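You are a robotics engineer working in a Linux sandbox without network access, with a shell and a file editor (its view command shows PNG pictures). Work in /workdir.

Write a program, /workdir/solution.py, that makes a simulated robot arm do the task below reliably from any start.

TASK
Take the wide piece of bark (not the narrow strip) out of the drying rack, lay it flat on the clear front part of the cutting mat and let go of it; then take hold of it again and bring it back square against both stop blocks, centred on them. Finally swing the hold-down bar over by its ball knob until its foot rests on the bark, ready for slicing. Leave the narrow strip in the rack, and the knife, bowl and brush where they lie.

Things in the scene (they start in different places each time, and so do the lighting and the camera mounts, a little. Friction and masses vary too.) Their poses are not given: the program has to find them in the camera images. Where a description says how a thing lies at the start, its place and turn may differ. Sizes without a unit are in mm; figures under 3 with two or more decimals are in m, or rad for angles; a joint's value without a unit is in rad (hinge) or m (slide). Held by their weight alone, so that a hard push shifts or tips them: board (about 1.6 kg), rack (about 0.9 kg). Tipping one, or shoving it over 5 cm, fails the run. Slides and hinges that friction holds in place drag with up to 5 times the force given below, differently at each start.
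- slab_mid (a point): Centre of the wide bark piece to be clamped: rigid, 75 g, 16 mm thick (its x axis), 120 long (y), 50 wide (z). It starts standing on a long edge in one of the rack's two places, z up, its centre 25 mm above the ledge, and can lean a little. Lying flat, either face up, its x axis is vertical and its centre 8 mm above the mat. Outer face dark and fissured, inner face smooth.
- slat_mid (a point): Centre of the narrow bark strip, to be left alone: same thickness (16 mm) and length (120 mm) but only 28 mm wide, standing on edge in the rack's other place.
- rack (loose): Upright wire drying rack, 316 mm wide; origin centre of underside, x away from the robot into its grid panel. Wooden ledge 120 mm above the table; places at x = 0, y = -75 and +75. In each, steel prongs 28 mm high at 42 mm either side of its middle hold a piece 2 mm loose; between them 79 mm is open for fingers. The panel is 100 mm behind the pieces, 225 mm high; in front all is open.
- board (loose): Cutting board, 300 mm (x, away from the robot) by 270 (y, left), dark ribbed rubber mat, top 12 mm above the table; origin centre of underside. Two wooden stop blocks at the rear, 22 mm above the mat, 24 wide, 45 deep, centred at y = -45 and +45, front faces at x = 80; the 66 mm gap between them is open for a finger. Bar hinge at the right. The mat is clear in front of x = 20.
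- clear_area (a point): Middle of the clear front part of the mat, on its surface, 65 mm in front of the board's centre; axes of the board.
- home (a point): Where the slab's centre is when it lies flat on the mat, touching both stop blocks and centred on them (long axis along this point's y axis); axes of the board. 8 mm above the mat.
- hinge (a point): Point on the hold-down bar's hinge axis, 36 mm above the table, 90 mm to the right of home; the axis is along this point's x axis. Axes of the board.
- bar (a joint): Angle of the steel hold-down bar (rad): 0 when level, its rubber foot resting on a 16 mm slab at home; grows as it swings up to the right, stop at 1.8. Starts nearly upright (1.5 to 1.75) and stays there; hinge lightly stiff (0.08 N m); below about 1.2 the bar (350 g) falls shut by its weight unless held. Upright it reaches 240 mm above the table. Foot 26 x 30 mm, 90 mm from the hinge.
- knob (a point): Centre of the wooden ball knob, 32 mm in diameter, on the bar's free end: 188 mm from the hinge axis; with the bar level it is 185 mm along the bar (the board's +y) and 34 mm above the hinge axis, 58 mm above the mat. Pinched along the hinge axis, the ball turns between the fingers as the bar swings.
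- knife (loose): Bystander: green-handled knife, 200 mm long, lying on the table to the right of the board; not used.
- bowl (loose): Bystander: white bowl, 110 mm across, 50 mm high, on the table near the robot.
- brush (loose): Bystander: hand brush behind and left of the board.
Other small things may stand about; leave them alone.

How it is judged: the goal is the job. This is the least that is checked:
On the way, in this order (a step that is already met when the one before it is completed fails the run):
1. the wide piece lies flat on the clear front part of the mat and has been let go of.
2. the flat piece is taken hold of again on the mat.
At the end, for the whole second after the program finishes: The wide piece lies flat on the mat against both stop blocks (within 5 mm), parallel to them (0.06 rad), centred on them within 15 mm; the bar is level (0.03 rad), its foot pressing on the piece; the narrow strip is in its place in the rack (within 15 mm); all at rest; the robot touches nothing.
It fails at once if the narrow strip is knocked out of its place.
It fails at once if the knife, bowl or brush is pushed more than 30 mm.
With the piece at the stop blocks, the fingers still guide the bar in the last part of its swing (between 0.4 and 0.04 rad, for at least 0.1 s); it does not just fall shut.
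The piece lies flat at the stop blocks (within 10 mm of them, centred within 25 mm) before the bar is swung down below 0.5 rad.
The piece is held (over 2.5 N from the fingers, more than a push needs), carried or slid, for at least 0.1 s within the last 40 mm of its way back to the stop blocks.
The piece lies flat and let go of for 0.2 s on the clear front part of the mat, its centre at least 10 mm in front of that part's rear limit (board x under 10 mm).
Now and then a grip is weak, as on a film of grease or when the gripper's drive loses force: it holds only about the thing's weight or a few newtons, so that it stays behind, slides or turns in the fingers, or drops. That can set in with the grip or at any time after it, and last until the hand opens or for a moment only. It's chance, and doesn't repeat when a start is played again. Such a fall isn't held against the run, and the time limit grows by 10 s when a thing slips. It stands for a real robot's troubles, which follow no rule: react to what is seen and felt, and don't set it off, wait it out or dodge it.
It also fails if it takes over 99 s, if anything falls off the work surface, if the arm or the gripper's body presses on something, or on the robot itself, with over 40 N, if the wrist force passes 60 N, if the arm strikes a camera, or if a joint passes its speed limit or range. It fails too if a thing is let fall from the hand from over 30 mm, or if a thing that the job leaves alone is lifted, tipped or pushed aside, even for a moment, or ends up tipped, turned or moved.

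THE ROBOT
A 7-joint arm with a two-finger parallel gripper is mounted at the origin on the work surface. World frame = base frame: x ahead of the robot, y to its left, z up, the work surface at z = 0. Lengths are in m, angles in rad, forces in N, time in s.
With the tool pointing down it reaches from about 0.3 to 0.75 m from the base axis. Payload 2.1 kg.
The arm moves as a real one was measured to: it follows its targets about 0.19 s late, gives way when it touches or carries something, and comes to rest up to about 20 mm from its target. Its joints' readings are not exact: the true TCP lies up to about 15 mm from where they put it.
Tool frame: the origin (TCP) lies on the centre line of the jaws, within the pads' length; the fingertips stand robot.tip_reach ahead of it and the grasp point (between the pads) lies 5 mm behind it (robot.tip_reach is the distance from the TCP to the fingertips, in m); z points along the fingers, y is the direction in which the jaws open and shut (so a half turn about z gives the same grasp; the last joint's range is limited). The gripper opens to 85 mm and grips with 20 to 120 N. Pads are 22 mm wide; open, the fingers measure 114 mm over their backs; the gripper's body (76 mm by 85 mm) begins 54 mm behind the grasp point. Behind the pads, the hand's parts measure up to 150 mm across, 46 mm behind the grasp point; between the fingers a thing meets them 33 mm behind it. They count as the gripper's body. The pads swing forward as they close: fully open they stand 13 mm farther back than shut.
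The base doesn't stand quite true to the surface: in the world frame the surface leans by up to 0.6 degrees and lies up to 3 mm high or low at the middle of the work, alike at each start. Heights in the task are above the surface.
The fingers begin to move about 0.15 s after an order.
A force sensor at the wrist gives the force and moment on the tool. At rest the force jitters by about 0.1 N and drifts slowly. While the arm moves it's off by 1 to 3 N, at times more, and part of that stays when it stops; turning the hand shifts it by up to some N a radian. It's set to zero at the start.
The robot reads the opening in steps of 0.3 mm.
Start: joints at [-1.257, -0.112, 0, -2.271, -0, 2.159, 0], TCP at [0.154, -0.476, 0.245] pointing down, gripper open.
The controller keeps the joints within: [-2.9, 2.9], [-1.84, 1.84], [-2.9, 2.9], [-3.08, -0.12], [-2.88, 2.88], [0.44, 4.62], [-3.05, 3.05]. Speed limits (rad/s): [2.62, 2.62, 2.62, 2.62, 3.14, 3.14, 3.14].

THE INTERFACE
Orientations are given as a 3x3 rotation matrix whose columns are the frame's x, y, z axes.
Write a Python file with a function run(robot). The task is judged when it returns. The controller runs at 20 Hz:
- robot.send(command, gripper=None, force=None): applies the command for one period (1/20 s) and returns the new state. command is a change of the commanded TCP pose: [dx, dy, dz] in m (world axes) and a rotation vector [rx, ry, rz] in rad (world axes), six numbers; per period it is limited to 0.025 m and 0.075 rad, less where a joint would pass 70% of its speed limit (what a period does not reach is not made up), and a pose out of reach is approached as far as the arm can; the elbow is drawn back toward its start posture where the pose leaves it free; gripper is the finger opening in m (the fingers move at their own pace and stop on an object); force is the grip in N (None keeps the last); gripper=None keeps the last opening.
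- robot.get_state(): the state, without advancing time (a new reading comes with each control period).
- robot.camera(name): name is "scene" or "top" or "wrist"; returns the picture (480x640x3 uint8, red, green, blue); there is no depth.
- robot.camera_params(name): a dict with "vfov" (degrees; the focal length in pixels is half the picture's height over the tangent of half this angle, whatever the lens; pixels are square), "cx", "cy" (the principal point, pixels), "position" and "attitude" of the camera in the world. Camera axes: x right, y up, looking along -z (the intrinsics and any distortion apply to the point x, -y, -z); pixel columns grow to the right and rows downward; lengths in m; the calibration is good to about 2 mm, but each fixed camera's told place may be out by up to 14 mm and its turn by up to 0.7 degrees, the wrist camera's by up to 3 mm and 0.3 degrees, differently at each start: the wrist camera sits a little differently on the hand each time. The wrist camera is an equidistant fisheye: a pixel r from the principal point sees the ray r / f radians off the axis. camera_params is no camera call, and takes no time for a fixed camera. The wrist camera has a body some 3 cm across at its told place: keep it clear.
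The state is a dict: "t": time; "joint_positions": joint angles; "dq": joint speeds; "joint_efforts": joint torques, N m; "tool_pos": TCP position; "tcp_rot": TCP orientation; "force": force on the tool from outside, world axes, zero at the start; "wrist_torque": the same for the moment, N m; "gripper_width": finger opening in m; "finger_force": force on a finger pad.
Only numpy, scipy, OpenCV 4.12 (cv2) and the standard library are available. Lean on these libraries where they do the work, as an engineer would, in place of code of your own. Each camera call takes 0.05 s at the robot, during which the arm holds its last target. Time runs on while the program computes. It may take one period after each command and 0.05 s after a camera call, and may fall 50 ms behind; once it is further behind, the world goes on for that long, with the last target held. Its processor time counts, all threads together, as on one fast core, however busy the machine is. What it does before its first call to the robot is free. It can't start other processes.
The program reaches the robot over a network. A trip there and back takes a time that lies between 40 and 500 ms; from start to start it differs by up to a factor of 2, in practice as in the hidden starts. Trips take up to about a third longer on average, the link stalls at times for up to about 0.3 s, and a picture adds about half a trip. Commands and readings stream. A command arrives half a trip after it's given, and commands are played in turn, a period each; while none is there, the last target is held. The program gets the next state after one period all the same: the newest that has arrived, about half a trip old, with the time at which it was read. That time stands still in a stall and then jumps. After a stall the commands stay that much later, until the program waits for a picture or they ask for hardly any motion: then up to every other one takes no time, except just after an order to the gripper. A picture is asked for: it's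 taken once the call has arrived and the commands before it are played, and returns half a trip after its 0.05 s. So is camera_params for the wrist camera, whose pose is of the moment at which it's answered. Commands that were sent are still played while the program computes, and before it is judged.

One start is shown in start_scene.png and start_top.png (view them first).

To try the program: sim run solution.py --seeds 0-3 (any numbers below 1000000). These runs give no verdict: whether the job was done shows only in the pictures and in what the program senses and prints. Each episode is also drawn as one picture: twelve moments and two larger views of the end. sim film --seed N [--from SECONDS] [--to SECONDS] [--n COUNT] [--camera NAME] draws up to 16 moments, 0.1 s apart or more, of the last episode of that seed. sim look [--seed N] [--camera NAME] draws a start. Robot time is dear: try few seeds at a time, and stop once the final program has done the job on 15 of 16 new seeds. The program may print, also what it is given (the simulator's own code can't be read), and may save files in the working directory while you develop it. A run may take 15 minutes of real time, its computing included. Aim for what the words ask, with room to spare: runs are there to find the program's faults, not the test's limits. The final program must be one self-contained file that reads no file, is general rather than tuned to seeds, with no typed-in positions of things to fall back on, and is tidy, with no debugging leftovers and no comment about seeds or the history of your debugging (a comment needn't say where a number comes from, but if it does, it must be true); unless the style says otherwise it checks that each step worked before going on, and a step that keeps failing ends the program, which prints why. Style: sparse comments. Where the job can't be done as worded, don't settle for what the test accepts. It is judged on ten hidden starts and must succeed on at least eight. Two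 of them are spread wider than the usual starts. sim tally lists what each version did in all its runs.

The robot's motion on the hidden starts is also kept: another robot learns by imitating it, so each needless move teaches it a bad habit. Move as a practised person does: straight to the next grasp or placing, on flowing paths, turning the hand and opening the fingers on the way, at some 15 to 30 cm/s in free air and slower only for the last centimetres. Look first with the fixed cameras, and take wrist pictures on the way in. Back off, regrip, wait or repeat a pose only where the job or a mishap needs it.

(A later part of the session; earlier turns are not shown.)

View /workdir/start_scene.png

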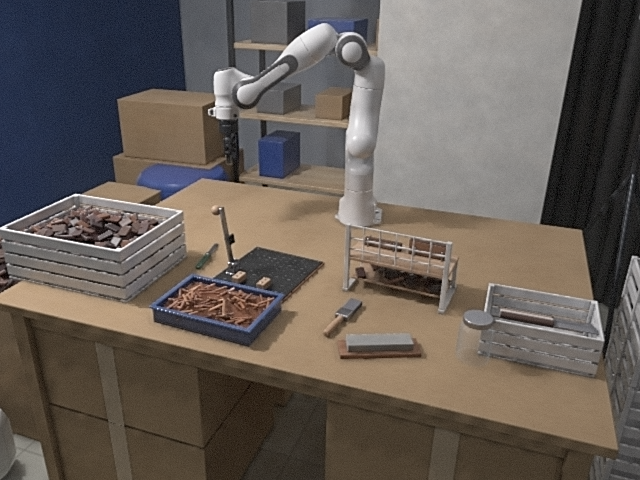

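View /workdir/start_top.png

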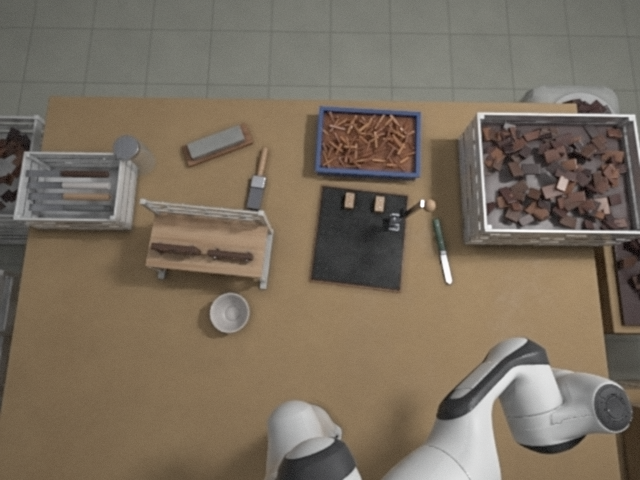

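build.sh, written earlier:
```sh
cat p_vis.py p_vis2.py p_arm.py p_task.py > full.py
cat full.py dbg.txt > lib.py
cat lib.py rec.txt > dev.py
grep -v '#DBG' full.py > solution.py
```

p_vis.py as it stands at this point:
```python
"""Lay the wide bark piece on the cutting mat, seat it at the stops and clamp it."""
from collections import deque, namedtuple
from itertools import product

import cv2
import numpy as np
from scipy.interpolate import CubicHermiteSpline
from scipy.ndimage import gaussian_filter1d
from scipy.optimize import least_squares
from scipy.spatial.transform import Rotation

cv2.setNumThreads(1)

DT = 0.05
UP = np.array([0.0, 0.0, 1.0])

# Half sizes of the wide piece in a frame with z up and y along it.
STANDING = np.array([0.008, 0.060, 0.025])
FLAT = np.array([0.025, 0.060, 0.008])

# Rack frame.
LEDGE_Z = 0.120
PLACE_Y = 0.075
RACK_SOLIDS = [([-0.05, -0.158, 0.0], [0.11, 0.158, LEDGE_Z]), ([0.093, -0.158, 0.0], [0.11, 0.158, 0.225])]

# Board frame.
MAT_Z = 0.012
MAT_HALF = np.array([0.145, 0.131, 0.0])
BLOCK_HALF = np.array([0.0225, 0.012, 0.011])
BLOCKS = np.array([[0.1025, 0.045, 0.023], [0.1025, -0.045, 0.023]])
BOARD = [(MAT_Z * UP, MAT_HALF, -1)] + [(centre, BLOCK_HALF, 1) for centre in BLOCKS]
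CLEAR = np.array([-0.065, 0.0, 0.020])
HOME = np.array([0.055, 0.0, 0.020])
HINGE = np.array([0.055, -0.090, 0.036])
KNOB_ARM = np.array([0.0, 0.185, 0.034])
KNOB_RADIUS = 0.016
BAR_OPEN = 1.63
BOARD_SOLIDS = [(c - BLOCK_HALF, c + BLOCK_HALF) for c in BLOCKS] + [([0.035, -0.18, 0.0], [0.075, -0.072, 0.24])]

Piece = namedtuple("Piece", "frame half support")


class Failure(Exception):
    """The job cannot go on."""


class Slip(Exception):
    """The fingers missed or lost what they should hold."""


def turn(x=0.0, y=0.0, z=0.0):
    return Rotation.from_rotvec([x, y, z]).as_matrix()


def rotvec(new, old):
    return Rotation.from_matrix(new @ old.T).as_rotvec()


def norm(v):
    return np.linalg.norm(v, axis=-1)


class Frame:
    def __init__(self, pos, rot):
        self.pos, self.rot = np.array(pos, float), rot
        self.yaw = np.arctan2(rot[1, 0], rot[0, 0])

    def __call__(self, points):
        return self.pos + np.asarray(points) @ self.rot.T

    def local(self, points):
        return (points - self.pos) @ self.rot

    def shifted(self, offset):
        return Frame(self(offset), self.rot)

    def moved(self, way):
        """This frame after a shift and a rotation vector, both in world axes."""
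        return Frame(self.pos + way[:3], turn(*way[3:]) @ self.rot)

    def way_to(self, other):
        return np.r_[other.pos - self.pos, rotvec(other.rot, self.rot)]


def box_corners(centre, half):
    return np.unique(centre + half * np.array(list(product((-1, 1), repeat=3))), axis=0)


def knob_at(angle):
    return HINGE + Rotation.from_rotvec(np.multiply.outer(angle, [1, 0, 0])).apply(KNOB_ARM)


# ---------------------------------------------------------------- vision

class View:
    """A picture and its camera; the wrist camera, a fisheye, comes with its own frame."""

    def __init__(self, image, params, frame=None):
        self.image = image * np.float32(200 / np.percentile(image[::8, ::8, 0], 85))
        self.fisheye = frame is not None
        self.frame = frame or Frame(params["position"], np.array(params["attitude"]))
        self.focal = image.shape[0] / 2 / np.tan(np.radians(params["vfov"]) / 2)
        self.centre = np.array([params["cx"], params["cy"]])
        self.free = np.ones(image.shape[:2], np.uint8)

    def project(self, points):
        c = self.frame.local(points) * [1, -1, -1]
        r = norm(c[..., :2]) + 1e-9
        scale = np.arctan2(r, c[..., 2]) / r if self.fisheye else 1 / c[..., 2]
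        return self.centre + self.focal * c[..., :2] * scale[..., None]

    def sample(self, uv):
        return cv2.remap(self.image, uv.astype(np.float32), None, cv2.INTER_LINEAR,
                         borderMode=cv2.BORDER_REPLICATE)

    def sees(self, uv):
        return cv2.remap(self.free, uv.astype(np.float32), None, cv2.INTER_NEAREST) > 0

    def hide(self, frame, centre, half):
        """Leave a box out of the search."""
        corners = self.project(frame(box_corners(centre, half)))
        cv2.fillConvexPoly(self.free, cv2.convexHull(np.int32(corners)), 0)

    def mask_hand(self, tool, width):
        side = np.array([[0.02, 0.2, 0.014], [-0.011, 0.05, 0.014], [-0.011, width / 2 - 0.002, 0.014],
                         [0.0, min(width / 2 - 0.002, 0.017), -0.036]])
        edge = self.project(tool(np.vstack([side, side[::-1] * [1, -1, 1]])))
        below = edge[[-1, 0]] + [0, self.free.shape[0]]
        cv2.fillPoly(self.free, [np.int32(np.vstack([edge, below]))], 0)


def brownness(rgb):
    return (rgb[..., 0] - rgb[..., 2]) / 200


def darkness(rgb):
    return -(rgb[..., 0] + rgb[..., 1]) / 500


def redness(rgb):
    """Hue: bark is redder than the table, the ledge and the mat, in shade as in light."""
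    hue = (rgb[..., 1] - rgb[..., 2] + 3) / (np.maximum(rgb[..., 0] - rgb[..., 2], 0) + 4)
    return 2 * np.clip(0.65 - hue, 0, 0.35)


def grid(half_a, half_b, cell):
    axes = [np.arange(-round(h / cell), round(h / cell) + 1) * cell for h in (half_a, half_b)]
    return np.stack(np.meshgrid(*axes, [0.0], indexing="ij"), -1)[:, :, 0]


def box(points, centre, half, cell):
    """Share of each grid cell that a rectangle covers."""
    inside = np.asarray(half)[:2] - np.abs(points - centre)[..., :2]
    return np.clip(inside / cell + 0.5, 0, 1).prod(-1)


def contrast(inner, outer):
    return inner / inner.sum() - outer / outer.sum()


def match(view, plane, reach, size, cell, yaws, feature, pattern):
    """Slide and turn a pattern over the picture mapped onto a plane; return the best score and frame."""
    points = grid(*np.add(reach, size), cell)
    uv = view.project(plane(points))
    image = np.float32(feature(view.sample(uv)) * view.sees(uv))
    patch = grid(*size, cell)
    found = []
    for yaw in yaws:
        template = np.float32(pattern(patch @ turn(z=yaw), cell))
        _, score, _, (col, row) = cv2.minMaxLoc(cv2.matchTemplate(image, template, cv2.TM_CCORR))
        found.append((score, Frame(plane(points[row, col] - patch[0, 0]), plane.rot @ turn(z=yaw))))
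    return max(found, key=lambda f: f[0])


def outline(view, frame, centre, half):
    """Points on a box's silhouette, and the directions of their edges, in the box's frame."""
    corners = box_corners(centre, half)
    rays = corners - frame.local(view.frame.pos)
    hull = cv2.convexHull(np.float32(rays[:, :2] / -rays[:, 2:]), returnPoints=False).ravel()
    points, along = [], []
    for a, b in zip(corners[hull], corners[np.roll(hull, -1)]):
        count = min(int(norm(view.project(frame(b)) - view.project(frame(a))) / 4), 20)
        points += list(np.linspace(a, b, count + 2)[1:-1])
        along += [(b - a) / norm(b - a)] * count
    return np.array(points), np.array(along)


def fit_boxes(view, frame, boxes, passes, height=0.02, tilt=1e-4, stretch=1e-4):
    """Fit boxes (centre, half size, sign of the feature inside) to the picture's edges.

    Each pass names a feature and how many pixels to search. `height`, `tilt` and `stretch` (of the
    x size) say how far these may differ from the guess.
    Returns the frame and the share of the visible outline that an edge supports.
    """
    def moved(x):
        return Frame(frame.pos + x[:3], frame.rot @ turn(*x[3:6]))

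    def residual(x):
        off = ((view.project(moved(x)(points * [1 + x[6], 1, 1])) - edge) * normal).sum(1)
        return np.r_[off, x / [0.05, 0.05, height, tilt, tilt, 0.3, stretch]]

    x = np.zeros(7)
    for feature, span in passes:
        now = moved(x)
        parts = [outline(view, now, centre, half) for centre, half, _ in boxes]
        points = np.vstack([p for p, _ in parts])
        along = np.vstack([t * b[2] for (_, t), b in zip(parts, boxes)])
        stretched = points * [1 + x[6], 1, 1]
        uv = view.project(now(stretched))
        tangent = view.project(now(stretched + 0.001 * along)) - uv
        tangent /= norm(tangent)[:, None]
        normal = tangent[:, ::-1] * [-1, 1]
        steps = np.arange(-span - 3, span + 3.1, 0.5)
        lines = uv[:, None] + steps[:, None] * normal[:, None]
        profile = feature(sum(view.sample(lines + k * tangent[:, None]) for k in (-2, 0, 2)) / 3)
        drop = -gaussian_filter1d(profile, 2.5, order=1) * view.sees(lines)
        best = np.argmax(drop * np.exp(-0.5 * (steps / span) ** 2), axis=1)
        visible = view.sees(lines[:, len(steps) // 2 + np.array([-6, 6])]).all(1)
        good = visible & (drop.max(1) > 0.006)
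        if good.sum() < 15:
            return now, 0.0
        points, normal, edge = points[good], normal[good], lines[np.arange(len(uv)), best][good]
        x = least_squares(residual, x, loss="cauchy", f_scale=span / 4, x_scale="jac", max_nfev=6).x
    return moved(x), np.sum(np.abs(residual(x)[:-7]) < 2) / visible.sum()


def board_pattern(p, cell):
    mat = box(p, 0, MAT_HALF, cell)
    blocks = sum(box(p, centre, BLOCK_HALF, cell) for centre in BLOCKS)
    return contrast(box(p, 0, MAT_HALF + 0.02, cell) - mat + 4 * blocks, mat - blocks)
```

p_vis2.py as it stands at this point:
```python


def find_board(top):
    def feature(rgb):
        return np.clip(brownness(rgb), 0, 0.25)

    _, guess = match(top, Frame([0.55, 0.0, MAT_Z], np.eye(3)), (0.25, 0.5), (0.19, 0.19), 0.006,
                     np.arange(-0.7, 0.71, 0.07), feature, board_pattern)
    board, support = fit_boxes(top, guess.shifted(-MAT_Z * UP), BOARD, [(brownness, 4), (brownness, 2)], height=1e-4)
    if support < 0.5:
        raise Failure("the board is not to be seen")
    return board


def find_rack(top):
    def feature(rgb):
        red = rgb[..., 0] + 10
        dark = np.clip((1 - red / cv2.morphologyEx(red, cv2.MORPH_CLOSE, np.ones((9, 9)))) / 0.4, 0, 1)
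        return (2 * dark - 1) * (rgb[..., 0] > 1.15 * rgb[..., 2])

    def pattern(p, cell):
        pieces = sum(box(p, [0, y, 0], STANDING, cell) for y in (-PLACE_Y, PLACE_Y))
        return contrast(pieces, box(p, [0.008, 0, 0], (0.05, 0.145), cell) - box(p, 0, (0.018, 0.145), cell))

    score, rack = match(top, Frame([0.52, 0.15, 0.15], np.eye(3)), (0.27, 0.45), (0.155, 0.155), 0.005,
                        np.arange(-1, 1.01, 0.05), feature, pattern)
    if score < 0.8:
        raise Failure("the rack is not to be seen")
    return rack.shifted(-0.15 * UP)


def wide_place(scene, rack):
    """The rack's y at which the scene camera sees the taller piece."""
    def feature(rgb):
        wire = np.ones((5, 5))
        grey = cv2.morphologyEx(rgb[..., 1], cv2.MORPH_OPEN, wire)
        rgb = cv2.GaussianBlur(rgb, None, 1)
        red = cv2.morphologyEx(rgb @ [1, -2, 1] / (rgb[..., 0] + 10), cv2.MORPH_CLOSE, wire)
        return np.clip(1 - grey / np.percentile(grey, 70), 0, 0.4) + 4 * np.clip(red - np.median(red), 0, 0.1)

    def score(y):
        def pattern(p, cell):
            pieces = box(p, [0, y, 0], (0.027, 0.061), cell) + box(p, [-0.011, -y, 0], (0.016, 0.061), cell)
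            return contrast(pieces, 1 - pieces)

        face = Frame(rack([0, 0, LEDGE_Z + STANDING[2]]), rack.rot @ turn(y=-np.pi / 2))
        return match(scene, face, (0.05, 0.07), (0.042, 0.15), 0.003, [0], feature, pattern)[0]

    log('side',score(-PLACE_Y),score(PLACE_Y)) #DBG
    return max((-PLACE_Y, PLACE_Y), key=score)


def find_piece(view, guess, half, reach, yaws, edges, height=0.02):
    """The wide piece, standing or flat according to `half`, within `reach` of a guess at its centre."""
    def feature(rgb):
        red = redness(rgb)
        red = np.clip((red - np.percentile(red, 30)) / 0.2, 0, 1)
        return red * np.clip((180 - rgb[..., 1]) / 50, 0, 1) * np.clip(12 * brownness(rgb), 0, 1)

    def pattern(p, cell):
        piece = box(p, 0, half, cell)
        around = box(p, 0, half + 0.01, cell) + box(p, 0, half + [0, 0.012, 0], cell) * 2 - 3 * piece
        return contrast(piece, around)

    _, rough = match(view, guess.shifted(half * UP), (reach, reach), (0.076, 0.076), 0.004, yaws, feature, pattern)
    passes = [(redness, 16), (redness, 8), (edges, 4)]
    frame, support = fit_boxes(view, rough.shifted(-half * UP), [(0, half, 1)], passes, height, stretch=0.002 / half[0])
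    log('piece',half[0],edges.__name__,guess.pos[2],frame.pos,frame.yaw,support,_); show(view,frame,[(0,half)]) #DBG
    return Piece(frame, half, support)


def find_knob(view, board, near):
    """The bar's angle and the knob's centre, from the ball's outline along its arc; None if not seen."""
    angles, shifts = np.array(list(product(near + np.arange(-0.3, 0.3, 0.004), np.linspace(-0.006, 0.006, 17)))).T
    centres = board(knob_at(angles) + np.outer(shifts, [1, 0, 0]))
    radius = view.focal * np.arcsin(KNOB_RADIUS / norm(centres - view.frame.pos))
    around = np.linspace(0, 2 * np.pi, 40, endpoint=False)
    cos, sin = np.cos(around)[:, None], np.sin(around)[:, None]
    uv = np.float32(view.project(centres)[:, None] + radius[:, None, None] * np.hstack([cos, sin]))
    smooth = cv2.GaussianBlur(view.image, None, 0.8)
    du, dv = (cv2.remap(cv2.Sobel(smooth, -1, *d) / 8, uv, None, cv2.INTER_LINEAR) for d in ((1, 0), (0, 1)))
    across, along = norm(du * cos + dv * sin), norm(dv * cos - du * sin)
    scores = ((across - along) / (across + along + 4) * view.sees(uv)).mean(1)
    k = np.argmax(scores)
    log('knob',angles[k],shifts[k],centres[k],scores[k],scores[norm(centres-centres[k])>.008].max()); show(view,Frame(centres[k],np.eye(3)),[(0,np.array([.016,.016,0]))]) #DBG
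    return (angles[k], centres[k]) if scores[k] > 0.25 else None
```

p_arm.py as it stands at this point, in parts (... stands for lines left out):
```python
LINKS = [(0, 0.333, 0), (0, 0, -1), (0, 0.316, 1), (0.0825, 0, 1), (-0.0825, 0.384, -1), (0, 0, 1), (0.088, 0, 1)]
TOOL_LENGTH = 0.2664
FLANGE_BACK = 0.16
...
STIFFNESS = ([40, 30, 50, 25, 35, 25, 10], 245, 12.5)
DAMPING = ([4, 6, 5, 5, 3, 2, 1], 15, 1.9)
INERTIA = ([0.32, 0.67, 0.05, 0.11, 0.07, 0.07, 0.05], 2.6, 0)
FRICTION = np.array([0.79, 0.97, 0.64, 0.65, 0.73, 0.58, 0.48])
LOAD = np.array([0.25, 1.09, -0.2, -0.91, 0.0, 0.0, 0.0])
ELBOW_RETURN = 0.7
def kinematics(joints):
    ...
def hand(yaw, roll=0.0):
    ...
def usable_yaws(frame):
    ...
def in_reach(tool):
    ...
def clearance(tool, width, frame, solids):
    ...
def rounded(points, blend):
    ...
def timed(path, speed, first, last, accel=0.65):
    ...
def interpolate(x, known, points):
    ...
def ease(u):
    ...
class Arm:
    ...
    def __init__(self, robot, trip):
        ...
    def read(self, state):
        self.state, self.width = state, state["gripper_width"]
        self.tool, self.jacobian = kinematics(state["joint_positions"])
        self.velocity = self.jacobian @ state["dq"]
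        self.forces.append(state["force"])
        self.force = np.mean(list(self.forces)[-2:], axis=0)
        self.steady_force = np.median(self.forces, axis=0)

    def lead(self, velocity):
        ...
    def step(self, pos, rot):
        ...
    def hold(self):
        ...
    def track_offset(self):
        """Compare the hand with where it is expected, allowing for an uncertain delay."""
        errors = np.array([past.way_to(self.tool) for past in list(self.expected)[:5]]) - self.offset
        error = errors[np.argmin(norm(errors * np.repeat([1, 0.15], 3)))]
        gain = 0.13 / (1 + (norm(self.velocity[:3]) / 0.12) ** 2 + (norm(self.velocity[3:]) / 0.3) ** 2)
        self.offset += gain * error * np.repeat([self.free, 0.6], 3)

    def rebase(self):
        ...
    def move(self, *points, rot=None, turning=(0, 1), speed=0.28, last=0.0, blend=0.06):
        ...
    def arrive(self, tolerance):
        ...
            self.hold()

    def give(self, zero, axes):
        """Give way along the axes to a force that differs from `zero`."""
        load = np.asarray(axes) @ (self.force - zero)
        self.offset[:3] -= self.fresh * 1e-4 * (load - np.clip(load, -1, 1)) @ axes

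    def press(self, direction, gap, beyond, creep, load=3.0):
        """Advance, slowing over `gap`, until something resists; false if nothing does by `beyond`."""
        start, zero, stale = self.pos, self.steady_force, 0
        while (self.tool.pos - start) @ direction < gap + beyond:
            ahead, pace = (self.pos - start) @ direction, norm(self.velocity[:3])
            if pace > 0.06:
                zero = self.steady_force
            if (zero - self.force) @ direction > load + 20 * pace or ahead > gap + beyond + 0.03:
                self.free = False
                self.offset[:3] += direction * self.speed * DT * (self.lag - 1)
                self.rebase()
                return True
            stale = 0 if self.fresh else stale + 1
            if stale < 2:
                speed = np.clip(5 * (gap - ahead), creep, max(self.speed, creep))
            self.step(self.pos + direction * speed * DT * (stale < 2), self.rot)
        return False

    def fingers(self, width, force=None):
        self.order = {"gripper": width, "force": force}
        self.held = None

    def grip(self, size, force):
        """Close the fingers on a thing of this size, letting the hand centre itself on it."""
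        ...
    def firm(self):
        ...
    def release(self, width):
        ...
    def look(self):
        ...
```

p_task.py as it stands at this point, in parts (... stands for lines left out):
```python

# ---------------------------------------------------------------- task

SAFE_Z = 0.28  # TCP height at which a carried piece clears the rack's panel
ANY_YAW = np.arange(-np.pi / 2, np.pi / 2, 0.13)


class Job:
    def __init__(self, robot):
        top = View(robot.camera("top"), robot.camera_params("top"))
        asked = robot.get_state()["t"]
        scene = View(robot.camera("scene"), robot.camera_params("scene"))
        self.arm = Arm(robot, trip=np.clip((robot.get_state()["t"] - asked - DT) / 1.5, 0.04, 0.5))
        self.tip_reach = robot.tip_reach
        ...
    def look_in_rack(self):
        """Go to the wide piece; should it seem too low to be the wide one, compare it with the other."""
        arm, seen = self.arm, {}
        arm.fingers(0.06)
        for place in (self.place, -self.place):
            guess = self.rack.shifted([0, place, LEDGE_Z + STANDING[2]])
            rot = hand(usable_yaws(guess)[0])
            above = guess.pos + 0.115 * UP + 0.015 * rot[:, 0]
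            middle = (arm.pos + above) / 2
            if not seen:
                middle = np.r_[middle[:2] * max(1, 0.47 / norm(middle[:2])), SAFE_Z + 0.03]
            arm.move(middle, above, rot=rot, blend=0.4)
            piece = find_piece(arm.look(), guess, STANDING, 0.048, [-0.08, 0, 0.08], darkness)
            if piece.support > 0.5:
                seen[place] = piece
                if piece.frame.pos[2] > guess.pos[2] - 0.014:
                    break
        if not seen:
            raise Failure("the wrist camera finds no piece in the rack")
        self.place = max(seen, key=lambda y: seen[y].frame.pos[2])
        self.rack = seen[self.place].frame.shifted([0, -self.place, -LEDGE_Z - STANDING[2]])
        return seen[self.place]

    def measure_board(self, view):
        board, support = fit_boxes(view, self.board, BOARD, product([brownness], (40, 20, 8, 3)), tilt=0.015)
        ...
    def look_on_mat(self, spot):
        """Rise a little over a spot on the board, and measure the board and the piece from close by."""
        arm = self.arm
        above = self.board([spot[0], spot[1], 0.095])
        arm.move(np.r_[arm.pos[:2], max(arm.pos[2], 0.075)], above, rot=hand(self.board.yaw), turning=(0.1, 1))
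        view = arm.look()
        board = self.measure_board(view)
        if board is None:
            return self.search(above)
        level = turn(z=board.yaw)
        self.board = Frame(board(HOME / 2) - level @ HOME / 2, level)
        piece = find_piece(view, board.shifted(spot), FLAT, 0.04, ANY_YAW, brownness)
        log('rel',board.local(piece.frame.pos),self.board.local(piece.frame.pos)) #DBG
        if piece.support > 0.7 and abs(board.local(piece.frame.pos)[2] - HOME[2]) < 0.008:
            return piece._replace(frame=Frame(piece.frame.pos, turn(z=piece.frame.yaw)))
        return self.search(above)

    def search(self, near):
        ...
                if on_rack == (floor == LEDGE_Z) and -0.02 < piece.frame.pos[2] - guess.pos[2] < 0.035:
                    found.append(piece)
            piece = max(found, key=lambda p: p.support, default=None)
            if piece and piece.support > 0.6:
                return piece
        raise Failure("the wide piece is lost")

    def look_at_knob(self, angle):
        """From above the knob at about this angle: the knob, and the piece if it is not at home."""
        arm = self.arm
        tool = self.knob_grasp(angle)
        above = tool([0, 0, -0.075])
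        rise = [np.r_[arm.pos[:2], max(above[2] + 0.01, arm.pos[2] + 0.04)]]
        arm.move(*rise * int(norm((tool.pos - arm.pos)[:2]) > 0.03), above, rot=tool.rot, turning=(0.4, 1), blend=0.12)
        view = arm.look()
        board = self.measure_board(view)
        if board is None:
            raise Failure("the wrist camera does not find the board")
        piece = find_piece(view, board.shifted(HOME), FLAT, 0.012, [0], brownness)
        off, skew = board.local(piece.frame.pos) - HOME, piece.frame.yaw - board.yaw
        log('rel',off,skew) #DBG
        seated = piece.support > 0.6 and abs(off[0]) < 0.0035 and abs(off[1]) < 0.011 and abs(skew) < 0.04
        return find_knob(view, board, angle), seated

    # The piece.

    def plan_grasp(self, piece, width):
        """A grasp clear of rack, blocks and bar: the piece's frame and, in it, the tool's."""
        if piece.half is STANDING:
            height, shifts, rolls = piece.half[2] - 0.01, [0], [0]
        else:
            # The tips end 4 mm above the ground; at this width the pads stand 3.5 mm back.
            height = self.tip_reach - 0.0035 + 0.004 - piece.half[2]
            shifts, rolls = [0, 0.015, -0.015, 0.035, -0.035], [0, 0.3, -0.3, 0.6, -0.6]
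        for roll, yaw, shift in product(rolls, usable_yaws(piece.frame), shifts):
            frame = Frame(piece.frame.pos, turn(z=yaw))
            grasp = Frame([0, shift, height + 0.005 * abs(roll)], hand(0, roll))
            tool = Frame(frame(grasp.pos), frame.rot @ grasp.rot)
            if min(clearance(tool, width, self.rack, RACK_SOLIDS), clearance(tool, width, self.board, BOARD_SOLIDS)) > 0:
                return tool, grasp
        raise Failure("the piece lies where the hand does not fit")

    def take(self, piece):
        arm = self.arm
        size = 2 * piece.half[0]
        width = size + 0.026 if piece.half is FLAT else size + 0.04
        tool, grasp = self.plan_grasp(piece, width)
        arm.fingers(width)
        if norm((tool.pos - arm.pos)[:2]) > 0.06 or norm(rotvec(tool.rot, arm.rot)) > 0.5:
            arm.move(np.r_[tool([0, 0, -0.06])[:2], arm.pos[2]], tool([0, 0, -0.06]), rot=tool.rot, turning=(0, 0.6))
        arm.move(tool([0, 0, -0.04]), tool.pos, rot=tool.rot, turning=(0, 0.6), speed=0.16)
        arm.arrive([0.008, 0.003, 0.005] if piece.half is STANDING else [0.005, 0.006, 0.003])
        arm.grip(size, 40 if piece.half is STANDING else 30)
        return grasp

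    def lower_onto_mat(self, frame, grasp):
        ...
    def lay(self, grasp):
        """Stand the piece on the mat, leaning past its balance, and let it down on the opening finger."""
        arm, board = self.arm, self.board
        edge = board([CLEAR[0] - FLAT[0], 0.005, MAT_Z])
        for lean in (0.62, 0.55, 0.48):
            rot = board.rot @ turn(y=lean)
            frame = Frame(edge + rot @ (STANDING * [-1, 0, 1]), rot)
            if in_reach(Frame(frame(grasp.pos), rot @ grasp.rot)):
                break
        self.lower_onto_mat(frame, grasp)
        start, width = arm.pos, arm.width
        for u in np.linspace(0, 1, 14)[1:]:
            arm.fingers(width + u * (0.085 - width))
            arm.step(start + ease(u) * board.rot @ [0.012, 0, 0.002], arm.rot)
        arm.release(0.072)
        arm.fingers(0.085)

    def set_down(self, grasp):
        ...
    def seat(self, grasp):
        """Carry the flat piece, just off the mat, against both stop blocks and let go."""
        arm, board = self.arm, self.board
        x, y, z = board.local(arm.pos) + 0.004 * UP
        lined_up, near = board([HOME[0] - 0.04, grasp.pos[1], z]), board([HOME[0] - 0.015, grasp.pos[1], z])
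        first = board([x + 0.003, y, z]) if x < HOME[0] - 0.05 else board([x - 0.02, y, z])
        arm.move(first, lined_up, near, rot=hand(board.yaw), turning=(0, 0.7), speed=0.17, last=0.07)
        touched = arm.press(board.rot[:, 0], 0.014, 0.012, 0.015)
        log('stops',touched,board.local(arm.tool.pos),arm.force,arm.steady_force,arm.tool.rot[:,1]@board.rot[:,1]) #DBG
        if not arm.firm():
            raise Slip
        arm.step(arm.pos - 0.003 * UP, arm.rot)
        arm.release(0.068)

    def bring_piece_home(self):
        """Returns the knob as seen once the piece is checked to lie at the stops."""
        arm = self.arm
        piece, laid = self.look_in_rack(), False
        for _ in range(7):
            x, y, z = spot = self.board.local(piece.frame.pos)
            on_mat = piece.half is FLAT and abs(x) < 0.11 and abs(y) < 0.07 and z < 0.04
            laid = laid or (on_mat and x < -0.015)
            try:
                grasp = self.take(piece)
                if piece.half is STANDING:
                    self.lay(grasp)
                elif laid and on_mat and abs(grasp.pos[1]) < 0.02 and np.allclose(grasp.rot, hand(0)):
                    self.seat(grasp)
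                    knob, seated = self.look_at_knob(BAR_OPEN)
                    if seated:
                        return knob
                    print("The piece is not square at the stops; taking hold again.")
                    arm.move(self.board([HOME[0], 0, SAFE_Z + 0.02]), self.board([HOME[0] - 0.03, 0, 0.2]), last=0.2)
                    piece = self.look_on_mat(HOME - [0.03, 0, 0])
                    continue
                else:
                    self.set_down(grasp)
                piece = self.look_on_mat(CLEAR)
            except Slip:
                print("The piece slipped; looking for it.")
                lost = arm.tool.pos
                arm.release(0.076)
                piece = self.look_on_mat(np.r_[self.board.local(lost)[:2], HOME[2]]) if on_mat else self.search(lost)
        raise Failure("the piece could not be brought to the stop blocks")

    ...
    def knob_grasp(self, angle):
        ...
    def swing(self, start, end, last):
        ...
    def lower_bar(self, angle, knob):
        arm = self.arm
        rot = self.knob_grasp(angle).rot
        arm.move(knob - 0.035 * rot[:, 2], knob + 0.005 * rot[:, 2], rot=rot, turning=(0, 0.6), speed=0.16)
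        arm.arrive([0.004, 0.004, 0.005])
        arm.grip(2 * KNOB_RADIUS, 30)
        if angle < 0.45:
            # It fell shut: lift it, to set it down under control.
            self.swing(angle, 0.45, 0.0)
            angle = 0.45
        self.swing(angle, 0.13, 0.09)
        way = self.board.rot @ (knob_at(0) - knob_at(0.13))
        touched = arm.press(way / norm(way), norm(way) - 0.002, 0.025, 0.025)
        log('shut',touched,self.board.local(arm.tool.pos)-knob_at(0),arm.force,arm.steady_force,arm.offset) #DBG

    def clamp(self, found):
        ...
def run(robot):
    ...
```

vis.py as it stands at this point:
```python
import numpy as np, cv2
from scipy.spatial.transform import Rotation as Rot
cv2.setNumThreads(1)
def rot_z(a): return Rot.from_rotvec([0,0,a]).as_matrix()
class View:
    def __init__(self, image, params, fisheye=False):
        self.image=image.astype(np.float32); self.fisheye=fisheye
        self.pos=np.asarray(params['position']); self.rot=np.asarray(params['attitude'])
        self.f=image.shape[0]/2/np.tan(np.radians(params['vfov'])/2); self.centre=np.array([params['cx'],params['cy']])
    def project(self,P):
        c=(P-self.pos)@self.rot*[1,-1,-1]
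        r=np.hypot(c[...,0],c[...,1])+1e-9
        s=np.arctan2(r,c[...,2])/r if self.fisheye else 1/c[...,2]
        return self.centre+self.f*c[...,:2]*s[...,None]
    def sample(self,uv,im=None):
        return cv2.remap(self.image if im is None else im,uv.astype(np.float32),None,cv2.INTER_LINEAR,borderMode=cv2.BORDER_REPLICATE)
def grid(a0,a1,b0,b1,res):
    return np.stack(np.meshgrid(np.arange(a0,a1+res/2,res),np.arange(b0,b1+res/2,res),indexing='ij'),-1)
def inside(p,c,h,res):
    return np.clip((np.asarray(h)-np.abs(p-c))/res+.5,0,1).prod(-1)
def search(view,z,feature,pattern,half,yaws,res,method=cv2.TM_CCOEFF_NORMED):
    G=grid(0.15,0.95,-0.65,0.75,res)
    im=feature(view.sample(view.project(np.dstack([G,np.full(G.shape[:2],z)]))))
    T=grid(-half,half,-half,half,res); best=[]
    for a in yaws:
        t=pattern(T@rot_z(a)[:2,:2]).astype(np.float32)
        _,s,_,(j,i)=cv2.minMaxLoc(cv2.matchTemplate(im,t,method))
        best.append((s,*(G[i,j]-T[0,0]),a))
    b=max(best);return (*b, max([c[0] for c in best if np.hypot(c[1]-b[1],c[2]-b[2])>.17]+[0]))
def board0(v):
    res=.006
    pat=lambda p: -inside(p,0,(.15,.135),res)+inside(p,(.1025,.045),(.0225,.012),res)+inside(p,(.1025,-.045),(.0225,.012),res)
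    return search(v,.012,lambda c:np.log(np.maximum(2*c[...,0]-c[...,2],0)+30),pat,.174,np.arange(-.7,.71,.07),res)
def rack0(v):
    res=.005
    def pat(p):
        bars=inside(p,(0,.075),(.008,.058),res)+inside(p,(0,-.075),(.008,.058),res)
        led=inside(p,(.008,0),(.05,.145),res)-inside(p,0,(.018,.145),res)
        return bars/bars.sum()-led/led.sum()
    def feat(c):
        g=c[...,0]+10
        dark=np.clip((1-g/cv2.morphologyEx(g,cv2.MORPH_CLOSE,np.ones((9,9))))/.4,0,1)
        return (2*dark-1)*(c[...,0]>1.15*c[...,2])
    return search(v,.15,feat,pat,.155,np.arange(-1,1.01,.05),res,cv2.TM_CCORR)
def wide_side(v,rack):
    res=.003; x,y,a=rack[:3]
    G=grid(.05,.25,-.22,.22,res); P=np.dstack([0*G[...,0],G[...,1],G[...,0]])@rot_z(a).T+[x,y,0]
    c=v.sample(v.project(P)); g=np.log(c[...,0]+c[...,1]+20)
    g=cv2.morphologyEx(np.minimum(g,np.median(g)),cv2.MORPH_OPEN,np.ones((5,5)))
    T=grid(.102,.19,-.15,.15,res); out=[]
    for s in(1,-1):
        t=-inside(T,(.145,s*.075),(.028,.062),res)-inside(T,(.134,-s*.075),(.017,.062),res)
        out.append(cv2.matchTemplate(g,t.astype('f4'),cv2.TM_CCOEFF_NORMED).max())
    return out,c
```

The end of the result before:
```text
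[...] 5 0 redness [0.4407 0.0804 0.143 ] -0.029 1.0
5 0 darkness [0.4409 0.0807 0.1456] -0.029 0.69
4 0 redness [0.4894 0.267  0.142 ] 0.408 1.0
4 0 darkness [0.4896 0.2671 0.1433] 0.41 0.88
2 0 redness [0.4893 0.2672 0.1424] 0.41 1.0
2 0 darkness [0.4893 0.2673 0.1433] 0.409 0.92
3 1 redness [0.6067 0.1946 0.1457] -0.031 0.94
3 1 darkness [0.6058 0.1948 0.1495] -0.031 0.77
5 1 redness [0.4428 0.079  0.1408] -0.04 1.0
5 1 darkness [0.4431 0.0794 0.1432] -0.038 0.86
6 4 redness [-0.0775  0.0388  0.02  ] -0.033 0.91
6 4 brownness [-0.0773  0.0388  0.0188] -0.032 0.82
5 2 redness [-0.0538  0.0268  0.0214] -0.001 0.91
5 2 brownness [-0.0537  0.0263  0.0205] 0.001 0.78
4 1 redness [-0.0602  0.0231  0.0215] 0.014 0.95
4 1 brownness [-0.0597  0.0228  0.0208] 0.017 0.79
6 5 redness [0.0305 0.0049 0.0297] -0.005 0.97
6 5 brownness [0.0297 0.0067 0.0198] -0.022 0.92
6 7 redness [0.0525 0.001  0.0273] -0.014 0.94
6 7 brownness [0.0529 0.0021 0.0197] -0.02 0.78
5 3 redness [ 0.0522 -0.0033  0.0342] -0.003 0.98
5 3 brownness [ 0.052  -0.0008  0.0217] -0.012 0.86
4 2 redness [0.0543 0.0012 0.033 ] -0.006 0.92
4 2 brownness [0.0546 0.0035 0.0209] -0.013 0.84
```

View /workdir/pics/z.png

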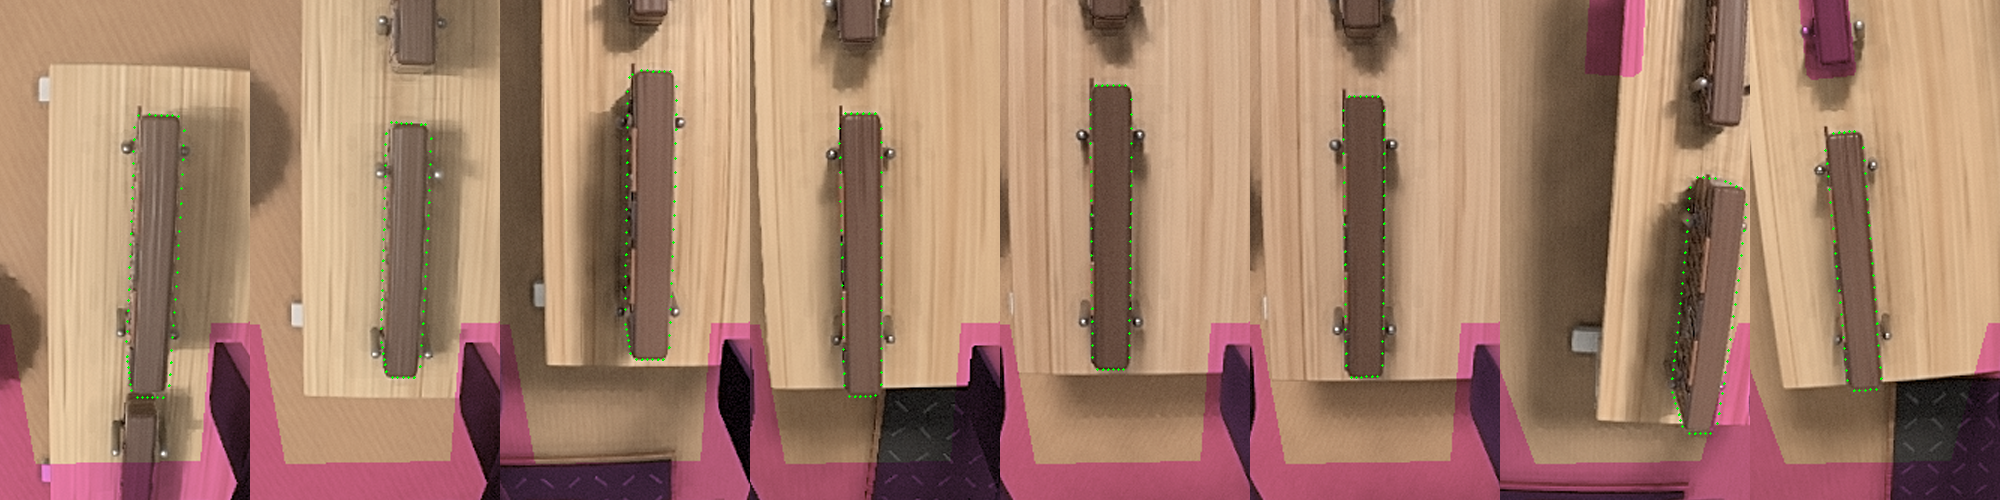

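```bash
cd /workdir; cat > ed.py <<'E'
def edit(f,*pairs):
    s=open(f).read()
    for a,b in pairs:
        if isinstance(a,tuple):
            i=s.index(a[0]); j=s.index(a[1],i); s=s[:i]+b+s[j:]
        else:
            assert a in s,a
            s=s.replace(a,b)
    open(f,'w').write(s)
E
python3 - <<'E'
from ed import edit
edit('p_vis.py',(("def darkness","def redness"),""),
("    return moved(x), np.sum(np.abs(residual(x)[:-7]) < 2) / visible.sum()","    support = np.sum(np.abs(residual(x)[:-7]) < 2) / visible.sum()\n    return moved(x), support * (abs(x[6]) < 3 * stretch)"))
edit('p_vis2.py',("[(redness, 16), (redness, 8), (edges, 4)]","[(redness, 16), (edges, 8), (edges, 4)]"),("yaws, edges, height","yaws, edges=redness, height"))
edit('p_arm.py',("np.mean(list(self.forces)[-2:], axis=0)","np.median(list(self.forces)[-3:], axis=0)"),
(("    def press(","    def fingers("),'''    def press(self, direction, gap, beyond, creep, load=2.5, giving=None):
        """Advance, slowing over `gap`, until something resists; false if nothing does by `beyond`."""
        start, zero, fastest, stale = self.pos, self.steady_force, max(self.speed, creep), 0
        while (self.tool.pos - start) @ direction < gap + beyond:
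            ahead, pace = (self.pos - start) @ direction, norm(self.velocity[:3])
            if pace > 0.06:
                zero = self.steady_force
            if (zero - self.force) @ direction > load + 20 * pace or ahead > gap + beyond + 0.03:
                self.free = False
                self.offset[:3] += direction * self.speed * DT * self.lag
                self.rebase()
                return True
            if giving:
                self.give(*giving)
            stale = 0 if self.fresh else stale + 1
            speed = np.clip(7 * (gap - ahead), creep, fastest) * (stale < 3)
            self.step(self.pos + direction * speed * DT, self.rot)
        return False

'''),
("        self.offset += gain * error * np.repeat([self.free, 0.6], 3)","        self.offset += self.free * gain * error * np.repeat([1, 0.6], 3)"))
edit('p_task.py',
("0.115 * UP + 0.015 * rot[:, 0]","0.115 * UP + 0.035 * rot[:, 0]"),
("[-0.08, 0, 0.08], darkness)\n            if piece.support > 0.5:","[-0.08, 0, 0.08])\n            if piece.support > 0.7:"),
("        self.rack = seen[self.place].frame.shifted([0, -self.place, -LEDGE_Z - STANDING[2]])\n",
"""        rack = seen[self.place].frame.shifted([0, -self.place, -LEDGE_Z - STANDING[2]])
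        # The top camera misplaces the board much as it misplaced the rack.
        self.board = Frame(self.board.pos + (rack.pos - self.rack.pos) * [1, 1, 0], self.board.rot)
        self.rack = rack
"""),
(("    def search(","    def look_at_knob"),'''    def search(self):
        """Find a piece that got away, on the ledge, the mat or the table, starting below the hand."""
        arm = self.arm
        for spot in (arm.pos, self.rack([0, self.place, 0]), (self.rack.pos + self.board.pos) / 2, self.board.pos):
            above = np.r_[spot[:2], SAFE_Z]
            upright = hand(usable_yaws(Frame(above, arm.rot @ hand(0).T))[0])
            arm.move(np.r_[arm.pos[:2], SAFE_Z], above, rot=upright, turning=(0.3, 1))
            view = arm.look()
            view.hide(self.rack, [0, -self.place, LEDGE_Z + 0.014], [0.015, 0.064, 0.015])
            found = []
            for floor, half in product((MAT_Z / 2, LEDGE_Z), (FLAT, STANDING)):
                guess = Frame(np.r_[spot[:2], floor + half[2]], np.eye(3))
                piece = find_piece(view, guess, half, 0.2 - floor / 2, ANY_YAW)
                on_rack = (np.abs(self.rack.local(piece.frame.pos)[:2] - [0.03, 0]) < [0.08, 0.16]).all()
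                if on_rack == (floor == LEDGE_Z) and -0.02 < piece.frame.pos[2] - guess.pos[2] < 0.035:
                    found.append(piece)
            piece = max(found, key=lambda p: p.support, default=None)
            if piece and piece.support > 0.7:
                return piece if piece.frame.pos[2] > LEDGE_Z else self.look_closer(piece)
        raise Failure("the wide piece is lost")

    def look_closer(self, piece):
        arm = self.arm
        tool, _ = self.plan_grasp(piece)
        above = tool([0, 0, -0.075])
        arm.move(np.r_[above[:2], arm.pos[2]], above, rot=tool.rot, turning=(0, 0.5), blend=0.04)
        closer = find_piece(arm.look(), piece.frame, piece.half, 0.02, [0])
        return closer if closer.support > 0.6 else piece

'''),
("self.search(above)","self.search()"),("self.search(lost)","self.search()"),
(("    def look_at_knob","    # The piece."),'''    def look_at_bar(self, angle):
        """With the bar at about this angle: the knob as seen, and whether the piece lies square at the stops."""
        arm = self.arm
        tool = self.knob_grasp(angle)
        above = tool([0, 0, -0.075]) if angle else tool([0.045, 0, -0.095])
        rise = above[2] + 0.01 if angle else arm.pos[2] + 0.05
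        arm.move(np.r_[arm.pos[:2], rise], above, rot=tool.rot, turning=(0.4, 1), blend=0.12)
        view = arm.look()
        board = self.measure_board(view)
        if board is None:
            raise Failure("the wrist camera does not find the board")
        piece = find_piece(view, board.shifted(HOME), FLAT, 0.008, [0], brownness, height=0.001)
        off, skew = board.local(piece.frame.pos) - HOME, piece.frame.yaw - board.yaw
        log('rel',off,skew) #DBG
        seated = piece.support > 0.5 and abs(off[0]) < 0.004 and abs(off[1]) < 0.011 and abs(skew) < 0.045
        return find_knob(view, board, angle), seated

'''),("look_at_knob","look_at_bar"),
("def plan_grasp(self, piece, width):","def plan_grasp(self, piece):"),
('''the piece's frame and, in it, the tool's."""\n''','''the tool's frame in the world, and in the piece's frame."""\n        width = opening(piece)\n'''),
('''        size = 2 * piece.half[0]
        width = size + 0.026 if piece.half is FLAT else size + 0.04
        tool, grasp = self.plan_grasp(piece, width)
        arm.fingers(width)
        if norm((tool.pos - arm.pos)[:2]) > 0.06 or''','''        tool, grasp = self.plan_grasp(piece)
        arm.fingers(opening(piece))
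        if norm((tool.pos - arm.pos)[:2]) > 0.09 or'''),
("arm.grip(size, 40","arm.grip(2 * piece.half[0], 40"),
("class Job:","def opening(piece):\n    return 0.076 if piece.half is FLAT else 0.056\n\n\nclass Job:"),
("FLAT[0], 0.005, MAT_Z]","FLAT[0], 0, MAT_Z]"),
("board.local(arm.pos) + 0.004 * UP","board.local(arm.pos) + 0.007 * UP"),
("board([HOME[0] - 0.015, grasp.pos[1], z])","board([HOME[0] - 0.012, grasp.pos[1], z - 0.002])"),
("speed=0.17, last=0.07)\n        touched = arm.press(board.rot[:, 0], 0.014, 0.012, 0.015)","speed=0.17, last=0.07)\n        forward, unloaded = board.rot[:, 0], arm.steady_force\n        touched = arm.press(forward, 0.012, 0.012, 0.018)"),
("        arm.step(arm.pos - 0.003 * UP, arm.rot)\n","        arm.press(-UP, 0.0, 0.012, 0.025, load=3.5, giving=(unloaded - 2 * forward, [forward]))\n        log('down',board.local(arm.tool.pos),arm.force,unloaded) #DBG\n"),
("arm.press(way / norm(way), norm(way) - 0.002, 0.025, 0.025)","arm.press(way / norm(way), norm(way), 0.025, 0.028)"),
("                lost = arm.tool.pos\n","                lost = self.board.local(arm.tool.pos)\n"),("np.r_[self.board.local(lost)[:2], HOME[2]]","np.r_[lost[:2], HOME[2]]"),
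)
E
sh build.sh; sim run dev.py --seeds 1-4 | grep -v ' look '
```

```text
seed 1: ran (26.17 s, 0.19 s of it while the program computed)
  peaks (forces smoothed over 0.04 s; joint_speed as a share of its limit): {'wrist_N': 10.15, 'joint_speed': 0.38}
  printed:
    0.00 side 0.2073 0.3085
    0.00 board [ 0.4797 -0.1476 -0.    ] 0.0754 rack [0.455 0.31  0.   ] -0.45 0.075 trip 0.0722
    4.35 piece 0.008 redness 0.145 [0.5045 0.3565 0.1409] -0.4643 1.0 0.7442
    6.24 grip 0.0153 39.8798 [-0.8358 -0.0016  0.3161] [ 0.0011  0.0001 -0.0009]
    10.64 touch [ 0.0006 -0.0005 -0.002 ] [ 1.9051 -0.4008  2.8564] [ 1.2738 -0.3864 -1.0755]
    12.54 board [ 0.496  -0.1751  0.0046] [-0.0218 -0.0023  0.0857] 0.8842
    12.54 piece 0.025 brownness 0.0245 [ 0.4346 -0.1698  0.0204] 0.0574 0.875 0.7862
    12.54 rel [-0.0607  0.0102  0.0161] [-0.0607  0.0103  0.0158]
    14.17 grip 0.0491 32.3638 [0.9099 0.2683 1.9533] [-0.0011 -0.0003  0.0035]
    15.86 stops True [0.0565 0.001  0.0284] [-3.4304 -0.4937 -0.4224] [-3.077  -0.6091 -0.4626] -0.0005
    16.41 down [0.0565 0.001  0.0279] [-5.3166  0.5908  3.3566] [-0.9364 -0.8288 -0.4195]
    18.82 board [ 0.4907 -0.1863  0.0015] [-0.0337 -0.0056  0.0738] 0.9672
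    18.82 piece 0.025 brownness 0.0217 [ 0.5454 -0.1761  0.0148] 0.0518 0.7742 0.5321
    18.82 rel [ 0.0004  0.0056 -0.0067] -0.0221
    18.82 knob 1.53 -0.0007 [ 0.5518 -0.2909  0.2278] 0.5743 0.2144
    20.49 grip 0.0301 29.3872 [-1.3649  0.6938  3.0585] [ 0.0003  0.003  -0.001 ]
    23.29 shut True [ 0.003   0.0044 -0.0077] [-3.3923  0.2535  8.7819] [0.1955 0.42   0.395 ] [ 0.0037 -0.0001  0.0052 -0.0079  0.0022  0.0018]
    24.59 board [ 0.4962 -0.1799  0.0058] [-0.0396 -0.0106  0.0735] 0.9907
    24.59 piece 0.025 brownness 0.0263 [ 0.5504 -0.1726  0.0263] 0.0661 0.5517 0.2251
    24.59 rel [-0.0002  0.0025  0.0001] -0.0076
    24.59 knob 0.004 -0.0007 [ 0.5425 -0.0786  0.0732] 0.7595 0.5343
    Done: the piece lies at the stops under the bar.
    saved data/r007.pkl
seed 2: ran (30.9 s, 0.25 s of it while the program computed)
  peaks (forces smoothed over 0.04 s; joint_speed as a share of its limit): {'wrist_N': 11.35, 'joint_speed': 0.5}
  printed:
    0.00 side 0.4814 0.2467
    0.00 board [ 0.5922 -0.1905  0.    ] -0.1289 rack [0.445 0.165 0.   ] -0.05 -0.075 trip 0.1167
    3.56 piece 0.008 redness 0.145 [0.4408 0.0807 0.1418] -0.0281 1.0 0.745
    5.72 grip 0.0153 39.4475 [-0.2965  0.3731 -1.0637] [ 0.0009  0.0003 -0.0001]
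    The piece slipped; looking for it.
    7.41 piece 0.025 redness 0.014 [ 0.441   0.095  -0.0296] -0.0404 0.0 0.41
    7.41 piece 0.008 redness 0.031 [0.4413 0.0887 0.0338] -0.0407 0.9167 0.506
    7.41 piece 0.025 redness 0.128 [0.4417 0.0804 0.1579] 0.0063 0.0 0.3149
    7.41 piece 0.008 redness 0.145 [0.4417 0.0803 0.1402] -0.037 1.0 0.7567
    9.78 grip 0.0153 39.1605 [ 0.05   -0.0625  1.3286] [ 0.0004  0.001  -0.0016]
    13.22 touch [-0.0034 -0.0001 -0.0033] [-0.11   -0.6215  0.9198] [-0.1184 -0.5997 -1.3277]
    15.25 board [ 0.584  -0.2017  0.0057] [-0.0249 -0.0119 -0.1197] 0.8958
    15.25 piece 0.025 brownness 0.0248 [ 0.5316 -0.1856  0.0213] -0.1281 0.95 0.8529
    15.25 rel [-0.0538  0.0094  0.0166] [-0.0539  0.0095  0.0152]
    17.19 grip 0.0491 32.5662 [-0.091   0.3871  0.5982] [-0.0002 -0.001   0.0031]
    18.80 stops True [0.0534 0.0019 0.0268] [-2.5984 -0.4001 -0.5603] [-1.583  -0.357  -0.8506] -0.0008
    19.50 down [0.0535 0.0018 0.0267] [-5.4575  0.1956  3.3706] [-1.4395 -0.6951 -0.8142]
    22.19 board [ 0.5802 -0.2116 -0.0001] [-0.0348 -0.0049 -0.1315] 0.9752
    22.19 piece 0.025 brownness 0.0203 [ 0.6349 -0.2144  0.0167] -0.1495 0.8548 0.7365
    22.19 rel [-0.0004  0.0038 -0.0035] -0.0182
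    22.19 knob 1.654 -0.0023 [ 0.6137 -0.3489  0.2225] 0.3977 0.29
    24.24 grip 0.0301 29.4814 [-0.9618  0.2153  2.0243] [-0.0015  0.0002  0.0004]
    27.42 shut True [-0.0008  0.0029 -0.0057] [-4.6481 -0.4318  4.9154] [-1.1756 -0.1554  0.3411] [-0.0012 -0.0018  0.0058 -0.0097  0.0052  0.001 ]
    29.12 board [ 0.5841 -0.2061  0.0056] [-0.0359 -0.0137 -0.1269] 0.9727
    29.12 piece 0.025 brownness 0.0265 [ 0.6381 -0.2106  0.0209] -0.1361 0.6806 0.4281
    29.12 rel [-0.0006  0.0018 -0.0055] -0.0095
    29.12 knob -0.008 -0.0007 [ 0.6492 -0.116   0.0716] 0.7998 0.5469
    Done: the piece lies at the stops under the bar.
    saved data/r010.pkl
seed 3: ran (26.9 s, 0.19 s of it while the program computed)
  peaks (forces smoothed over 0.04 s; joint_speed as a share of its limit): {'wrist_N': 11.4, 'joint_speed': 0.4}
  printed:
    0.00 side 0.4351 0.2587
    0.00 board [ 0.4836 -0.156   0.    ] 0.0173 rack [0.59  0.265 0.   ] -0.05 -0.075 trip 0.0889
    3.92 piece 0.008 redness 0.145 [0.6059 0.1953 0.1424] -0.0421 0.9833 0.7607
    6.07 grip 0.0153 39.7881 [-0.8593  0.5314 -0.3335] [ 0.0008  0.0002 -0.0004]
    9.96 touch [-0.0017 -0.0017 -0.0039] [-0.6201 -0.2367  5.5725] [-0.1321 -0.3691 -1.3176]
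    11.96 board [ 0.4864 -0.1537  0.0048] [-0.0155 -0.0082  0.0343] 0.8947
    11.96 piece 0.025 brownness 0.0243 [ 0.4418 -0.1477  0.0218] 0.0273 0.9753 0.8597
    11.96 rel [-0.0442  0.0072  0.0175] [-0.0443  0.0074  0.0168]
    13.75 grip 0.0491 31.9833 [-0.1652  0.1546  0.5567] [ 0.0006 -0.0008  0.0023]
    15.34 stops True [ 0.054  -0.0007  0.0278] [-2.3161 -0.702  -0.6173] [-2.0947 -0.6937 -0.6794] 0.0016
    15.97 down [ 0.0541 -0.0006  0.0273] [-4.7581  0.3362  3.5376] [-0.2907 -0.2819 -1.2031]
    18.79 board [ 0.4809 -0.1647  0.0011] [-0.0306  0.0049  0.0189] 0.9667
    18.79 piece 0.025 brownness 0.0208 [ 0.5352 -0.1623  0.0179] 0.0014 0.871 0.75
    18.79 rel [-0.0007  0.0008 -0.0029] -0.0174
    18.79 knob 1.522 -0.0023 [ 0.5368 -0.2717  0.2266] 0.6721 0.2931
    21.02 grip 0.0301 29.3537 [-1.1347  0.293   1.0419] [-0.001   0.0011  0.0012]
    23.81 shut True [ 0.0005  0.0043 -0.0068] [-3.33   -0.1812  6.6083] [ 0.1264 -0.104   0.8585] [ 0.0012 -0.0016  0.0063 -0.0089  0.0042  0.0029]
    25.22 board [ 0.4868 -0.1579  0.0061] [-0.0394 -0.0049  0.0259] 0.9722
    25.22 piece 0.025 brownness 0.0263 [ 0.5407 -0.1556  0.0263] 0.0147 0.6897 0.4362
    25.22 rel [-0.001  0.     0.   ] -0.0113
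    25.22 knob -0.004 -0.0015 [ 0.5375 -0.0587  0.0718] 0.8207 0.4816
    Done: the piece lies at the stops under the bar.
    saved data/r008.pkl
seed 4: ran (26.19 s, 0.21 s of it while the program computed)
  peaks (forces smoothed over 0.04 s; joint_speed as a share of its limit): {'wrist_N': 10.1, 'joint_speed': 0.39}
  printed:
    0.00 side 0.3389 0.1277
    0.00 board [ 0.5084 -0.1723 -0.    ] 0.1273 rack [0.5  0.23 0.  ] 0.1 -0.075 trip 0.0945
    3.71 piece 0.008 redness 0.145 [0.524  0.1485 0.1391] 0.1256 1.0 0.6801
    6.03 grip 0.0156 39.6295 [-0.8287 -0.4884 -0.3748] [ 0.0018  0.002  -0.0076]
    10.04 touch [-0.0029 -0.0059 -0.0101] [1.7953 0.9176 5.6057] [1.7578 0.5866 1.2436]
    12.13 board [ 0.5231 -0.1869  0.0027] [-0.0311 -0.0044  0.1484] 0.883
    12.13 piece 0.025 brownness 0.0226 [ 0.4651 -0.1871  0.0221] 0.141 0.8833 0.7992
    12.13 rel [-0.0574  0.0078  0.0198] [-0.0574  0.0081  0.0193]
    14.00 grip 0.0491 32.4041 [ 0.2728 -0.3887  0.4567] [0.0001 0.001  0.0015]
    15.77 stops True [ 0.0543 -0.0001  0.0331] [-3.5121  0.0009  2.0765] [-0.7144  0.0514  0.2901] 0.0009
    16.09 down [ 0.0544 -0.0001  0.0331] [-5.779  -0.7247  4.512 ] [-0.8158  0.545  -0.8888]
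    18.61 board [ 0.5182 -0.1974 -0.0021] [-0.0395  0.003   0.1352] 0.9344
    18.61 piece 0.025 brownness 0.0176 [ 0.5718 -0.1871  0.016 ] 0.1159 0.8548 0.6122
    18.61 rel [-0.0006  0.0022 -0.0015] -0.0191
    18.61 knob 1.73 -0.0023 [ 0.5911 -0.3332  0.2167] 0.5249 0.2387
    20.47 grip 0.0301 29.5645 [0.4543 0.3767 1.2829] [-0.0013  0.0008 -0.0002]
    23.23 shut True [ 0.0011  0.0013 -0.0065] [-2.84    0.4194  8.4292] [ 0.0452  0.6201 -0.1198] [ 0.002  -0.0023  0.0034 -0.0067  0.0013  0.0001]
    24.57 board [ 0.5233 -0.1914  0.0035] [-0.0374 -0.0074  0.1399] 0.9524
    24.57 piece 0.025 brownness 0.0238 [ 0.5781 -0.1843  0.0148] 0.1348 0.6066 0.2769
    24.57 rel [ 0.0002 -0.0011 -0.009 ] -0.0052
    24.57 knob -0.004 -0.0007 [ 0.5631 -0.0872  0.0694] 0.7678 0.5184
    Done: the piece lies at the stops under the bar.
    saved data/r009.pkl
seed 1 drawn, picture: /workdir/pics/film_51_1.png
seed 2 drawn, picture: /workdir/pics/film_51_2.png
seed 3 drawn, picture: /workdir/pics/film_51_3.png
seed 4 drawn, picture: /workdir/pics/film_51_4.png
4 run
```

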